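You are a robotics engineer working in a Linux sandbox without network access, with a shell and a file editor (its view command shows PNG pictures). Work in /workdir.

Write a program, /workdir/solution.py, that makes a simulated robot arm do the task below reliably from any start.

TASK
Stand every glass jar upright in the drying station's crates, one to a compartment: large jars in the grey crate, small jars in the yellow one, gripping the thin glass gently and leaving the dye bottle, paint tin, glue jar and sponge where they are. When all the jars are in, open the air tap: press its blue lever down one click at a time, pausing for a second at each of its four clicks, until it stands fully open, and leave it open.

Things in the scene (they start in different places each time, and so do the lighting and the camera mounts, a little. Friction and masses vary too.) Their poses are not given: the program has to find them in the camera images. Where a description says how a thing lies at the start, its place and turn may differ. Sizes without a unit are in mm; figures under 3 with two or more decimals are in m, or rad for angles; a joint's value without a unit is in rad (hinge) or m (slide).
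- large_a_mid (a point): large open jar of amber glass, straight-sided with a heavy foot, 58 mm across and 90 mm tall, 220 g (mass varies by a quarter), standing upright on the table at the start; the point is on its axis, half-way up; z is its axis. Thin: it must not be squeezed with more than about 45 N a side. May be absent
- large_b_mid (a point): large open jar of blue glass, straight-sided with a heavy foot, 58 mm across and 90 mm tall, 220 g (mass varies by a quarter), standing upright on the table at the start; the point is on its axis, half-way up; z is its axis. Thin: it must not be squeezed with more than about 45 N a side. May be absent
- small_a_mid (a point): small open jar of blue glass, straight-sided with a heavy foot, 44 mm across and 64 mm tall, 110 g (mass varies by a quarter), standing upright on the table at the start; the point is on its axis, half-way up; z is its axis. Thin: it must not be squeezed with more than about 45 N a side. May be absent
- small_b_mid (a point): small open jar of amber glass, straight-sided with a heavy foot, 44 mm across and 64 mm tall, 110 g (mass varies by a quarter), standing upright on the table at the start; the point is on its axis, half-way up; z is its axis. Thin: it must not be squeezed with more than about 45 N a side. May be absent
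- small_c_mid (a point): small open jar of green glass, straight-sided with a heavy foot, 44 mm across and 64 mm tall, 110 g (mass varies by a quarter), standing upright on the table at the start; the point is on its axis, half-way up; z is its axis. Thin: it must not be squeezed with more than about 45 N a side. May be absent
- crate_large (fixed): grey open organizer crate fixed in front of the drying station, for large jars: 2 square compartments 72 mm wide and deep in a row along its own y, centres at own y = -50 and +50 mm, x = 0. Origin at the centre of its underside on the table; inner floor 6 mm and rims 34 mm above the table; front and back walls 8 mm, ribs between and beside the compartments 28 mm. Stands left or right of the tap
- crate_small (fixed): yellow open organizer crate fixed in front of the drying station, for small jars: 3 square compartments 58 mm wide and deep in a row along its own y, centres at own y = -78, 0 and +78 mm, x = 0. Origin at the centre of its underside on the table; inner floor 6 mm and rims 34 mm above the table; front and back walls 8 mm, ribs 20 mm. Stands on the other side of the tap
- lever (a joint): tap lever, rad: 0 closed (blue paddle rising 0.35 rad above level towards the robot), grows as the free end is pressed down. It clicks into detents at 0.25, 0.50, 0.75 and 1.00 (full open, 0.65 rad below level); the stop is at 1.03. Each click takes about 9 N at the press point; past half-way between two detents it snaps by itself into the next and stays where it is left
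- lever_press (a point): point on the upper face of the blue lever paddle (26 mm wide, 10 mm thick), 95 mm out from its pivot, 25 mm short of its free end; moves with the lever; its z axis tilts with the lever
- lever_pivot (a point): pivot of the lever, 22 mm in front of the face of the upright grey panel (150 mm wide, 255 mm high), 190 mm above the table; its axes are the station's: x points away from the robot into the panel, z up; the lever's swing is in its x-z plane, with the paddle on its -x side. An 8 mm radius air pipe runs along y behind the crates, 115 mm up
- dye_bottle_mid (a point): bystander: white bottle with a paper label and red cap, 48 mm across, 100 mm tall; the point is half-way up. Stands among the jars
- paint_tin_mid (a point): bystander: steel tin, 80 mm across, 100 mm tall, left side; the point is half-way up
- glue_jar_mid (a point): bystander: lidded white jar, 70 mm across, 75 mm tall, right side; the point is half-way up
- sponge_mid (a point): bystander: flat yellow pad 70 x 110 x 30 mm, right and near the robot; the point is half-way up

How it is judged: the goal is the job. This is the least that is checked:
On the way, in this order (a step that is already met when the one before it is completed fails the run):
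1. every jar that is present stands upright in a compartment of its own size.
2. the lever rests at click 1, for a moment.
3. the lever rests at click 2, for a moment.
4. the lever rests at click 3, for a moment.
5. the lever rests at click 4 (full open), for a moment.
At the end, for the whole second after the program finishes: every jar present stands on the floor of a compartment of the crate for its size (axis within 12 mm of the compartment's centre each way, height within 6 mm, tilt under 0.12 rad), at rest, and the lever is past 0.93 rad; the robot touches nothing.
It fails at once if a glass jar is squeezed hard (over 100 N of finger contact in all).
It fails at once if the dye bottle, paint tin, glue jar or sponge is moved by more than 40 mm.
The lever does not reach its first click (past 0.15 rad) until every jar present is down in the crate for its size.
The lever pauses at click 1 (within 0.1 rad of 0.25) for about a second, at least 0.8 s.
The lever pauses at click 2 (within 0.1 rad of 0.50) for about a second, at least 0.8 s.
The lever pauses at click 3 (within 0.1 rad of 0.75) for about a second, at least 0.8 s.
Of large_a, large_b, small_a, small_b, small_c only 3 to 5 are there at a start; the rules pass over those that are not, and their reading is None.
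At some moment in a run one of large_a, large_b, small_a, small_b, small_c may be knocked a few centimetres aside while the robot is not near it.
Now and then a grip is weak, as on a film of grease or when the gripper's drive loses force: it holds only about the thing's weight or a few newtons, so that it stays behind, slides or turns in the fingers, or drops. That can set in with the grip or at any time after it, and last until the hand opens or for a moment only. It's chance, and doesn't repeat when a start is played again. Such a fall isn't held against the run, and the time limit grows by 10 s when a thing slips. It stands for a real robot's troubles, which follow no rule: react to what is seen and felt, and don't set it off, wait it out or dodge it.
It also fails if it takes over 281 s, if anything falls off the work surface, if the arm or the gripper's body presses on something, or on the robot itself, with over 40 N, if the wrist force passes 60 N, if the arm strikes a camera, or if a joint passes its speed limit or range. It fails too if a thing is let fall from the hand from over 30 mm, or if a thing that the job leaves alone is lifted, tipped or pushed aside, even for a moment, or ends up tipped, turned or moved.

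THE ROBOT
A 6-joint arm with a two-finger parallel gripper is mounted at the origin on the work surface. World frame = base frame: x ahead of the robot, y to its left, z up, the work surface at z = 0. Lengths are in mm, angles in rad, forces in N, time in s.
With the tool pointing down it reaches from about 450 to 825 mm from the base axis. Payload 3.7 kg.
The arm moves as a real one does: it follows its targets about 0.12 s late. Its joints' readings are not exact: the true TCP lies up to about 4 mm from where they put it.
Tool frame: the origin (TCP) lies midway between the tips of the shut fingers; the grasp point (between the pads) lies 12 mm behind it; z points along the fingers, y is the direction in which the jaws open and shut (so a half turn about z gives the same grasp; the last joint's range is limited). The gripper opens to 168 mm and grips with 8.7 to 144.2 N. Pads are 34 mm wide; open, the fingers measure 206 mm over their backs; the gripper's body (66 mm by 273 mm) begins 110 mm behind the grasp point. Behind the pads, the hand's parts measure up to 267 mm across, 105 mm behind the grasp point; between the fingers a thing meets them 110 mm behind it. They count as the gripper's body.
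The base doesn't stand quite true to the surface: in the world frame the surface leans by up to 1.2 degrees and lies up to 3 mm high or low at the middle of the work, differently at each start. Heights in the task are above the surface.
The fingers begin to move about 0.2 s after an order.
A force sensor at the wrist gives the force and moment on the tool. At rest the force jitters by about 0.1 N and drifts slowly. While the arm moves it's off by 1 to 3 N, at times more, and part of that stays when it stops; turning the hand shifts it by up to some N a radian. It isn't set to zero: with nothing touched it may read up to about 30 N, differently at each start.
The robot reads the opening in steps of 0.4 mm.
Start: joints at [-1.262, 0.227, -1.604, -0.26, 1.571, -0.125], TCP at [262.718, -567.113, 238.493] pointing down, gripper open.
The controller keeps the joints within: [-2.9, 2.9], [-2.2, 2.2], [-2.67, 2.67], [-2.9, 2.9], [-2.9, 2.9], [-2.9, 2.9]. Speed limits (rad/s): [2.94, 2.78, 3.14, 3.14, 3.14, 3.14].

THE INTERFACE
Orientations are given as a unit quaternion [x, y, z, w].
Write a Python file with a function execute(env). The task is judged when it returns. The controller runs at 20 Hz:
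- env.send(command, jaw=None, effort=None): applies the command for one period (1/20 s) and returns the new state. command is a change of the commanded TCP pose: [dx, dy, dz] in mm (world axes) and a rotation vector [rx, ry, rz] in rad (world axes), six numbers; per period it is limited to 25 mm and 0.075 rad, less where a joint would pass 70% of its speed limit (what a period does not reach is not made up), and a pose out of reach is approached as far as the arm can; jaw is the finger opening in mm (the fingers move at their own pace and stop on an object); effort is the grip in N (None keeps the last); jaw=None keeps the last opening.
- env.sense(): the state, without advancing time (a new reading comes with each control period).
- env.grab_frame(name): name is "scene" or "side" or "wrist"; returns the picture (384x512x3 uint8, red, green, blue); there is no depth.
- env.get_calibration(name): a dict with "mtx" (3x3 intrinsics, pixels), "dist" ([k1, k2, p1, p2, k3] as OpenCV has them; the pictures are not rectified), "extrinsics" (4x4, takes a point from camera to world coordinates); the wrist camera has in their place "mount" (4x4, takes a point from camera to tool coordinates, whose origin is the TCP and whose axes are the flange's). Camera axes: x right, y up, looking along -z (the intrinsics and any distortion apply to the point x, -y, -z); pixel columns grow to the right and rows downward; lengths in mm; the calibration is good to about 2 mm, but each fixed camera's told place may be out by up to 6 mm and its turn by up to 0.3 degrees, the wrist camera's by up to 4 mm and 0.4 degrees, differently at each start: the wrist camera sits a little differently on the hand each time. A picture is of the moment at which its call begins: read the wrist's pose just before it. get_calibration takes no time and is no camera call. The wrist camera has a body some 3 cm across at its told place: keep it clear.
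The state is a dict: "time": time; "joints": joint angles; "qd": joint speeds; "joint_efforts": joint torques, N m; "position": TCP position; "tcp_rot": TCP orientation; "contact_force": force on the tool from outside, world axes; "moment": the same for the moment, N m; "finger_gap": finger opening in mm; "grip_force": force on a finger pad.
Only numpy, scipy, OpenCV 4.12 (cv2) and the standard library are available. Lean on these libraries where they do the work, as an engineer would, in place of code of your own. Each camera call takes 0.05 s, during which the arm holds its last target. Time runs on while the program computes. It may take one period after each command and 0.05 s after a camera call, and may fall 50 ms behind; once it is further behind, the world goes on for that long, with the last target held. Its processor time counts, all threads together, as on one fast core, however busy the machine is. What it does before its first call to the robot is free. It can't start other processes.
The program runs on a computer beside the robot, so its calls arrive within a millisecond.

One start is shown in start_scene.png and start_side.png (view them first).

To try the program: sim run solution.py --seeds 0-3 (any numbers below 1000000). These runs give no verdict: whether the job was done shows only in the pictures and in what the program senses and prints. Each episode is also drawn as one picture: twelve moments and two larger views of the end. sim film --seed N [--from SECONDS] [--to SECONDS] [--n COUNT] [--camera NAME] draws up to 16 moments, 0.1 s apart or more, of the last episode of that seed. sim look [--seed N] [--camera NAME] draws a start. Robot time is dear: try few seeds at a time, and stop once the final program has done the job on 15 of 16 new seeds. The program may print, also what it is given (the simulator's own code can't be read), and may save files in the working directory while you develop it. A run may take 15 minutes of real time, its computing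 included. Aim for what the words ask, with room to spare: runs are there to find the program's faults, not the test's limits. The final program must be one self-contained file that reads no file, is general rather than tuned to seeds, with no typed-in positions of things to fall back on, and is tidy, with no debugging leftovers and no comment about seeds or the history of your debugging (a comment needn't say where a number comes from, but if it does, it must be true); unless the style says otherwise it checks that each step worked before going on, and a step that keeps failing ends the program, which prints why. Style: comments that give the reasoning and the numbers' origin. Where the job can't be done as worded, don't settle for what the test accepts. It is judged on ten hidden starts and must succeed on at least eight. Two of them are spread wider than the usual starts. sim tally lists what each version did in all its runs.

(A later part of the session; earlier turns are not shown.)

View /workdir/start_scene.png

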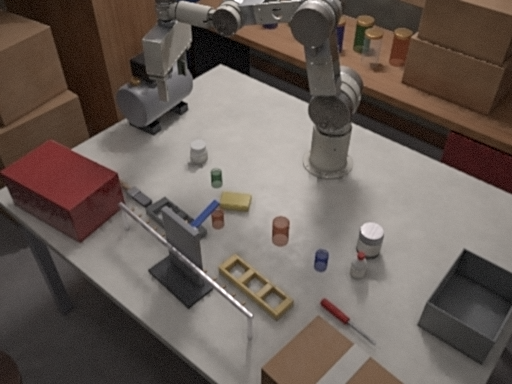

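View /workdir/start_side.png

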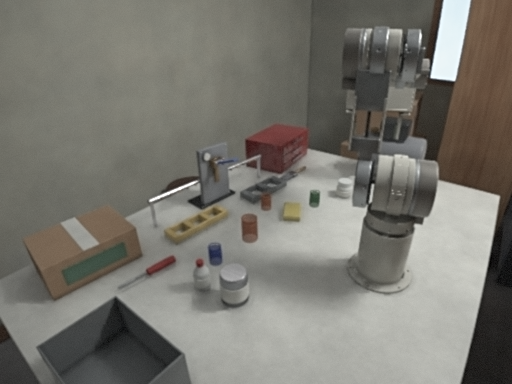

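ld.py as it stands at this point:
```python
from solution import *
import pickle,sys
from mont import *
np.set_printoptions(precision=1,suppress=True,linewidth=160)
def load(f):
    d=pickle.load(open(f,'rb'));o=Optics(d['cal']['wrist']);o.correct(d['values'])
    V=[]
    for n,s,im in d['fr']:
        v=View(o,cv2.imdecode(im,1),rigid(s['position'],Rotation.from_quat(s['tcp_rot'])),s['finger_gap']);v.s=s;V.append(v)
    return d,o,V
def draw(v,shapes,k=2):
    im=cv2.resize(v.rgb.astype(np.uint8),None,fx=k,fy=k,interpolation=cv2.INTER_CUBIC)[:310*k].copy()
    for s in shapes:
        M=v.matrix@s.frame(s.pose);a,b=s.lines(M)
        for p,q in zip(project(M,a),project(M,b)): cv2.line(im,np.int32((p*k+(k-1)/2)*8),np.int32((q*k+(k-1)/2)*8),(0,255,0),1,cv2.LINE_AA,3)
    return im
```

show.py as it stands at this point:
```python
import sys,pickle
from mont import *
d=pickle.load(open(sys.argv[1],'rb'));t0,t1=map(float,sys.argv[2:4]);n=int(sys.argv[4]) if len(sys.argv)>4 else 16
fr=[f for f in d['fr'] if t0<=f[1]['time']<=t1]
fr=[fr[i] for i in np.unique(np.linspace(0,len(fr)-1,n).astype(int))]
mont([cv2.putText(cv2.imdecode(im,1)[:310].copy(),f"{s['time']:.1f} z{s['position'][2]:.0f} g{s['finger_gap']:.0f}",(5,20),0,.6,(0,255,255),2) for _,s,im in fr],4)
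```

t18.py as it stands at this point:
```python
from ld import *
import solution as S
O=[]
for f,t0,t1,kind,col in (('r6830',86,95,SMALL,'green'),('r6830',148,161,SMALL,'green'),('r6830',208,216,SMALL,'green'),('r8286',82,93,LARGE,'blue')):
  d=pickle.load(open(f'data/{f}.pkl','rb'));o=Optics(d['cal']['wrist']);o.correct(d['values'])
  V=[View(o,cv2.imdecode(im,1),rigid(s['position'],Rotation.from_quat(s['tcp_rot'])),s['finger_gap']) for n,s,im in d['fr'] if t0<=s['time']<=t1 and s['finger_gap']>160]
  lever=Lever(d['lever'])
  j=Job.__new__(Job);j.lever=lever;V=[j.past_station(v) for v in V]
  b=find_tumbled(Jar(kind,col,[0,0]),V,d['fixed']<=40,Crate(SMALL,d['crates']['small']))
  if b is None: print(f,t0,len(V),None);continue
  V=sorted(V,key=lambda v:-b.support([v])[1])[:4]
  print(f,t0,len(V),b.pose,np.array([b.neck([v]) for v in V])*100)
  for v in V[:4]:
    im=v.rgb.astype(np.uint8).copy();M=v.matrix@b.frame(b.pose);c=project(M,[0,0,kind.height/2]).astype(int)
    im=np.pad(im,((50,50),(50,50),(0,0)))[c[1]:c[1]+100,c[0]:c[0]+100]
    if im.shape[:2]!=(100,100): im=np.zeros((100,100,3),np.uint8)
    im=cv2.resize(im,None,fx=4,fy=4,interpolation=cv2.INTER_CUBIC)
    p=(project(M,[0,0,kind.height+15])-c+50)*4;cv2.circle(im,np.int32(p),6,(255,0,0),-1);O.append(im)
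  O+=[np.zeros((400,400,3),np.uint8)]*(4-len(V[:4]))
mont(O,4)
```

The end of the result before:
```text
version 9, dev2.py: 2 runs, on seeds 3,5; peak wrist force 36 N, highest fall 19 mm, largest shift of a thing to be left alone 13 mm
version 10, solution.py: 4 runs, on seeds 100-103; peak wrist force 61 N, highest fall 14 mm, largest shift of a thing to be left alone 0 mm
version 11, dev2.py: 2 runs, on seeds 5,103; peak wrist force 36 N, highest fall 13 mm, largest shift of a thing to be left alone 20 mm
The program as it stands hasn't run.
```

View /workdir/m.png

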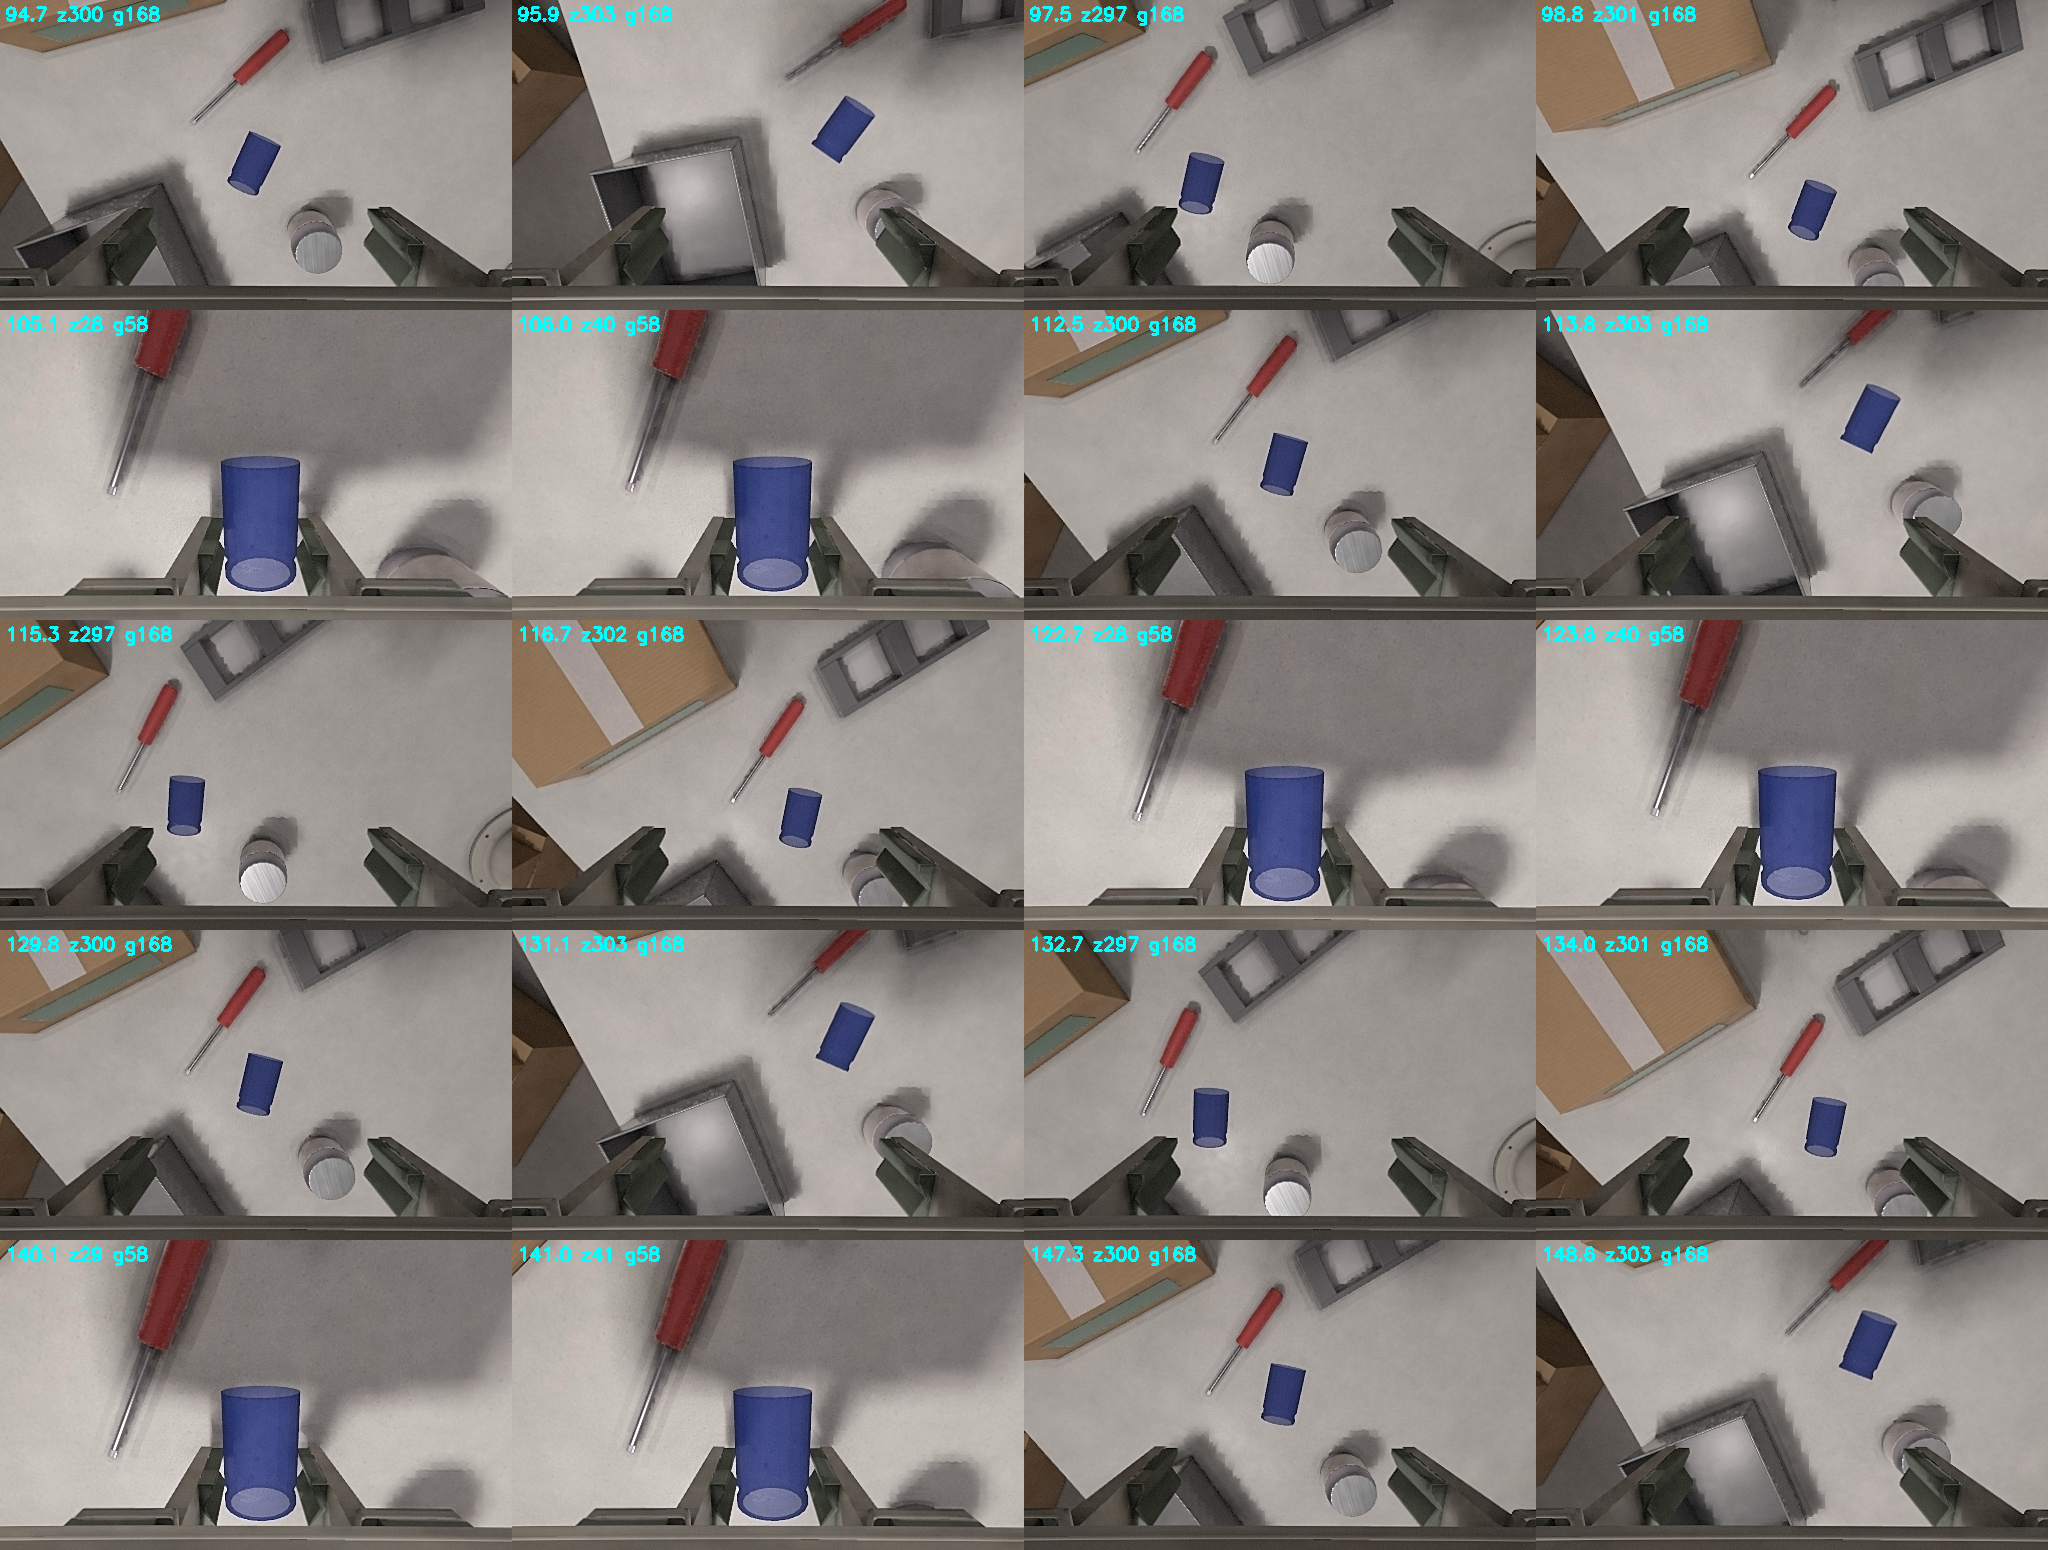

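```bash
cd /workdir && cat > t20.py <<'E'
from ld import *
O=[]
for f,ts in (('r8286',((0,24),(92,100),(180,190))),('r6289',((0,24),(64,100),(138,152),(163,183)))):
  d=pickle.load(open(f'data/{f}.pkl','rb'));o=Optics(d['cal']['wrist']);o.correct(d['values'])
  for t0,t1 in ts:
    V=[View(o,cv2.imdecode(im,1),rigid(s['position'],Rotation.from_quat(s['tcp_rot'])),s['finger_gap']) for n,s,im in d['fr'] if t0<=s['time']<=t1 and s['position'][2]>250][-7:]
    im=np.dstack([pooled(V,lambda v:v.rgb[...,c].copy(),[80])[0] for c in range(3)]).astype(np.uint8)
    for th,col in((1,(0,255,255)),(70,(255,0,0))):
      cv2.drawContours(im,cv2.findContours(np.uint8(d['fixed']>=th),cv2.RETR_LIST,1)[0],-1,col,1)
    O.append(cv2.putText(im[::-1,::-1][70:].copy(),f'{f} {t0}',(5,15),0,.5,(255,255,0)))
mont(O,3)
E
python t20.py; sim film --seed 103 --from 50 --to 66 --n 12 --camera scene
```

View /workdir/m.png

```text
picture: /workdir/pics/part_4_103.png
```

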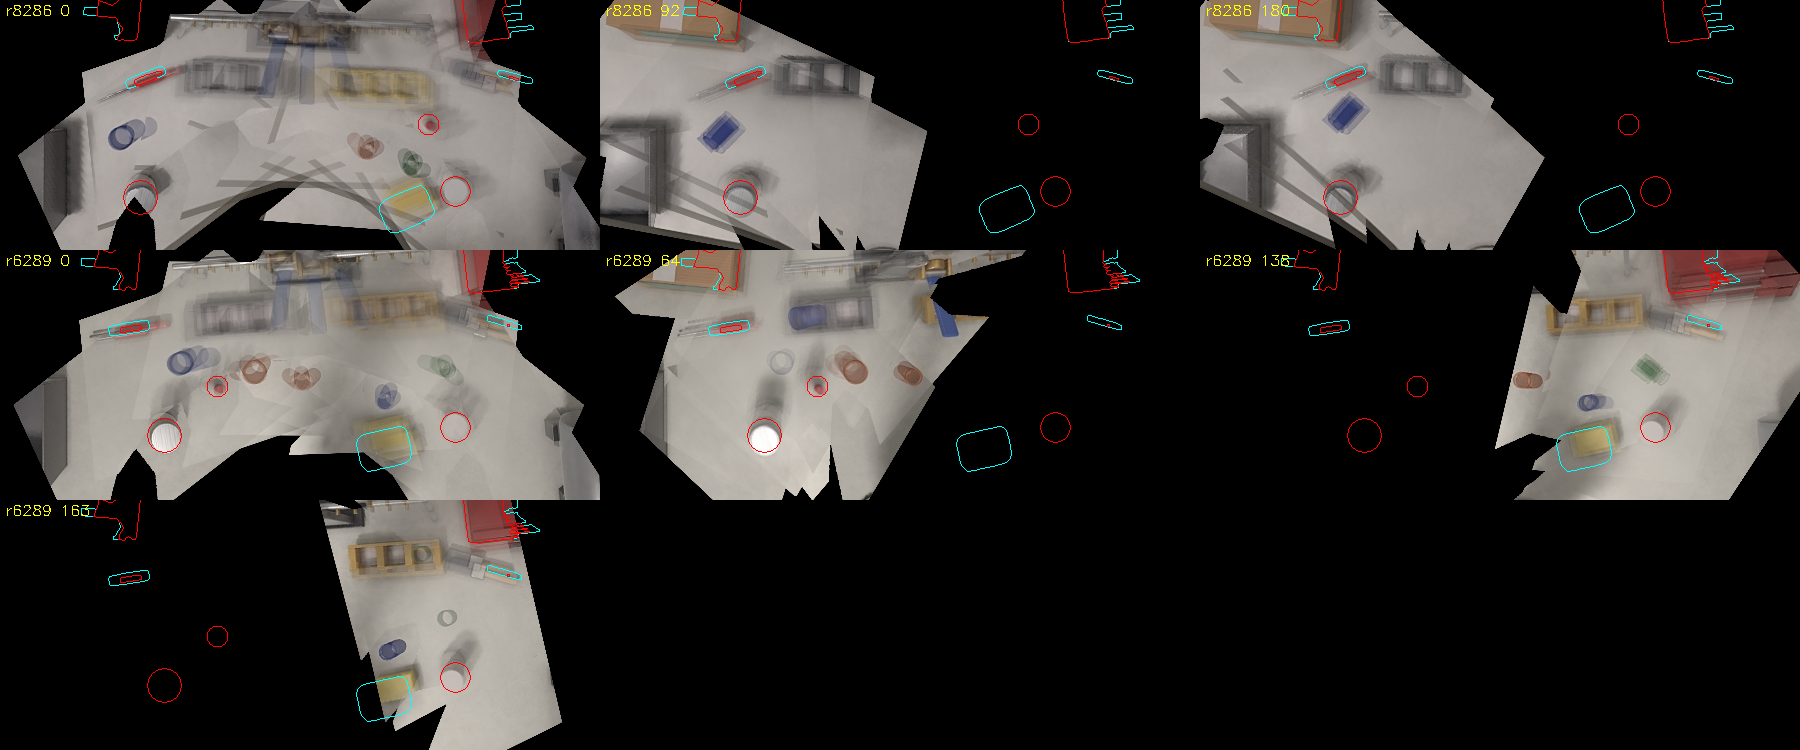

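```bash
cd /workdir && for s in 5 103; do sim film --seed $s --from 0 --to 182 --n 16 --camera scene; done; python show.py data/r8286.pkl 41 95 20
```

View /workdir/m.png

```text
picture: /workdir/pics/part_5_5.png
picture: /workdir/pics/part_6_103.png
```

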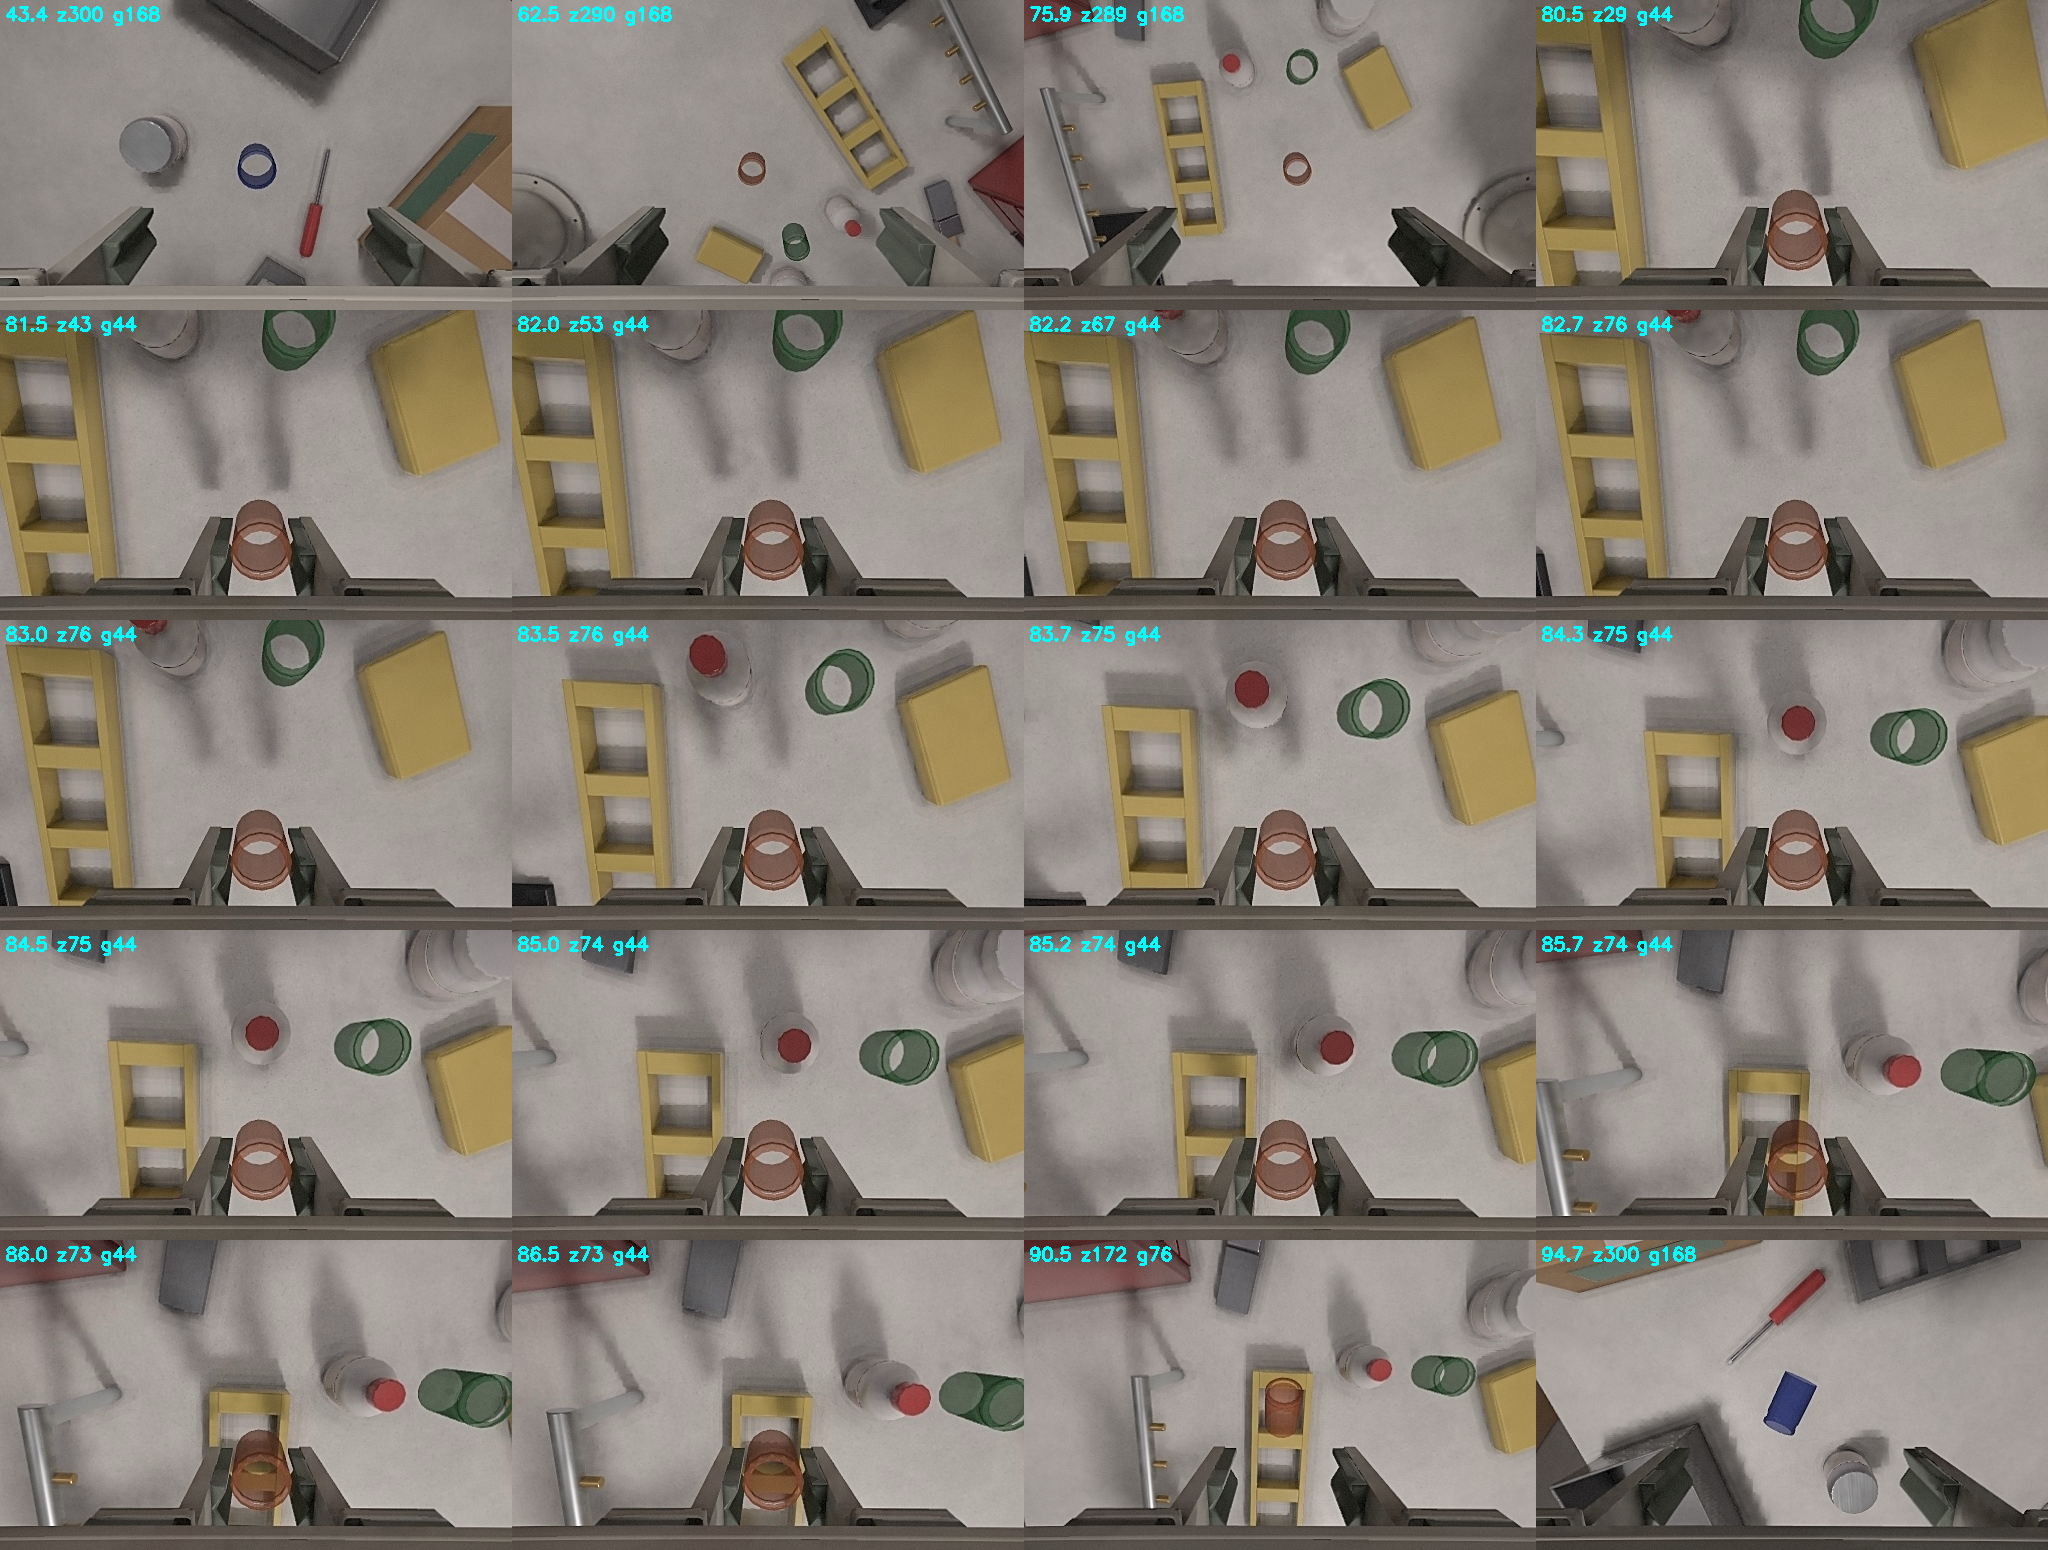

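```bash
cd /workdir && python show.py data/r8286.pkl 150 200 16; python - <<'E'
import cv2,numpy as np
O=[]
for f in ('pics/part_5_5.png','pics/part_6_103.png'):
    im=cv2.imread(f);a=im[:225,:300];b=im[675:900,900:]
    O.append(np.hstack([cv2.resize(x,None,fx=2.2,fy=2.2,interpolation=cv2.INTER_CUBIC) for x in (a,b,cv2.convertScaleAbs(cv2.absdiff(a,b),alpha=3))]))
cv2.imwrite('m1.png',np.vstack(O))
E
```

View /workdir/m.png

View /workdir/m1.png

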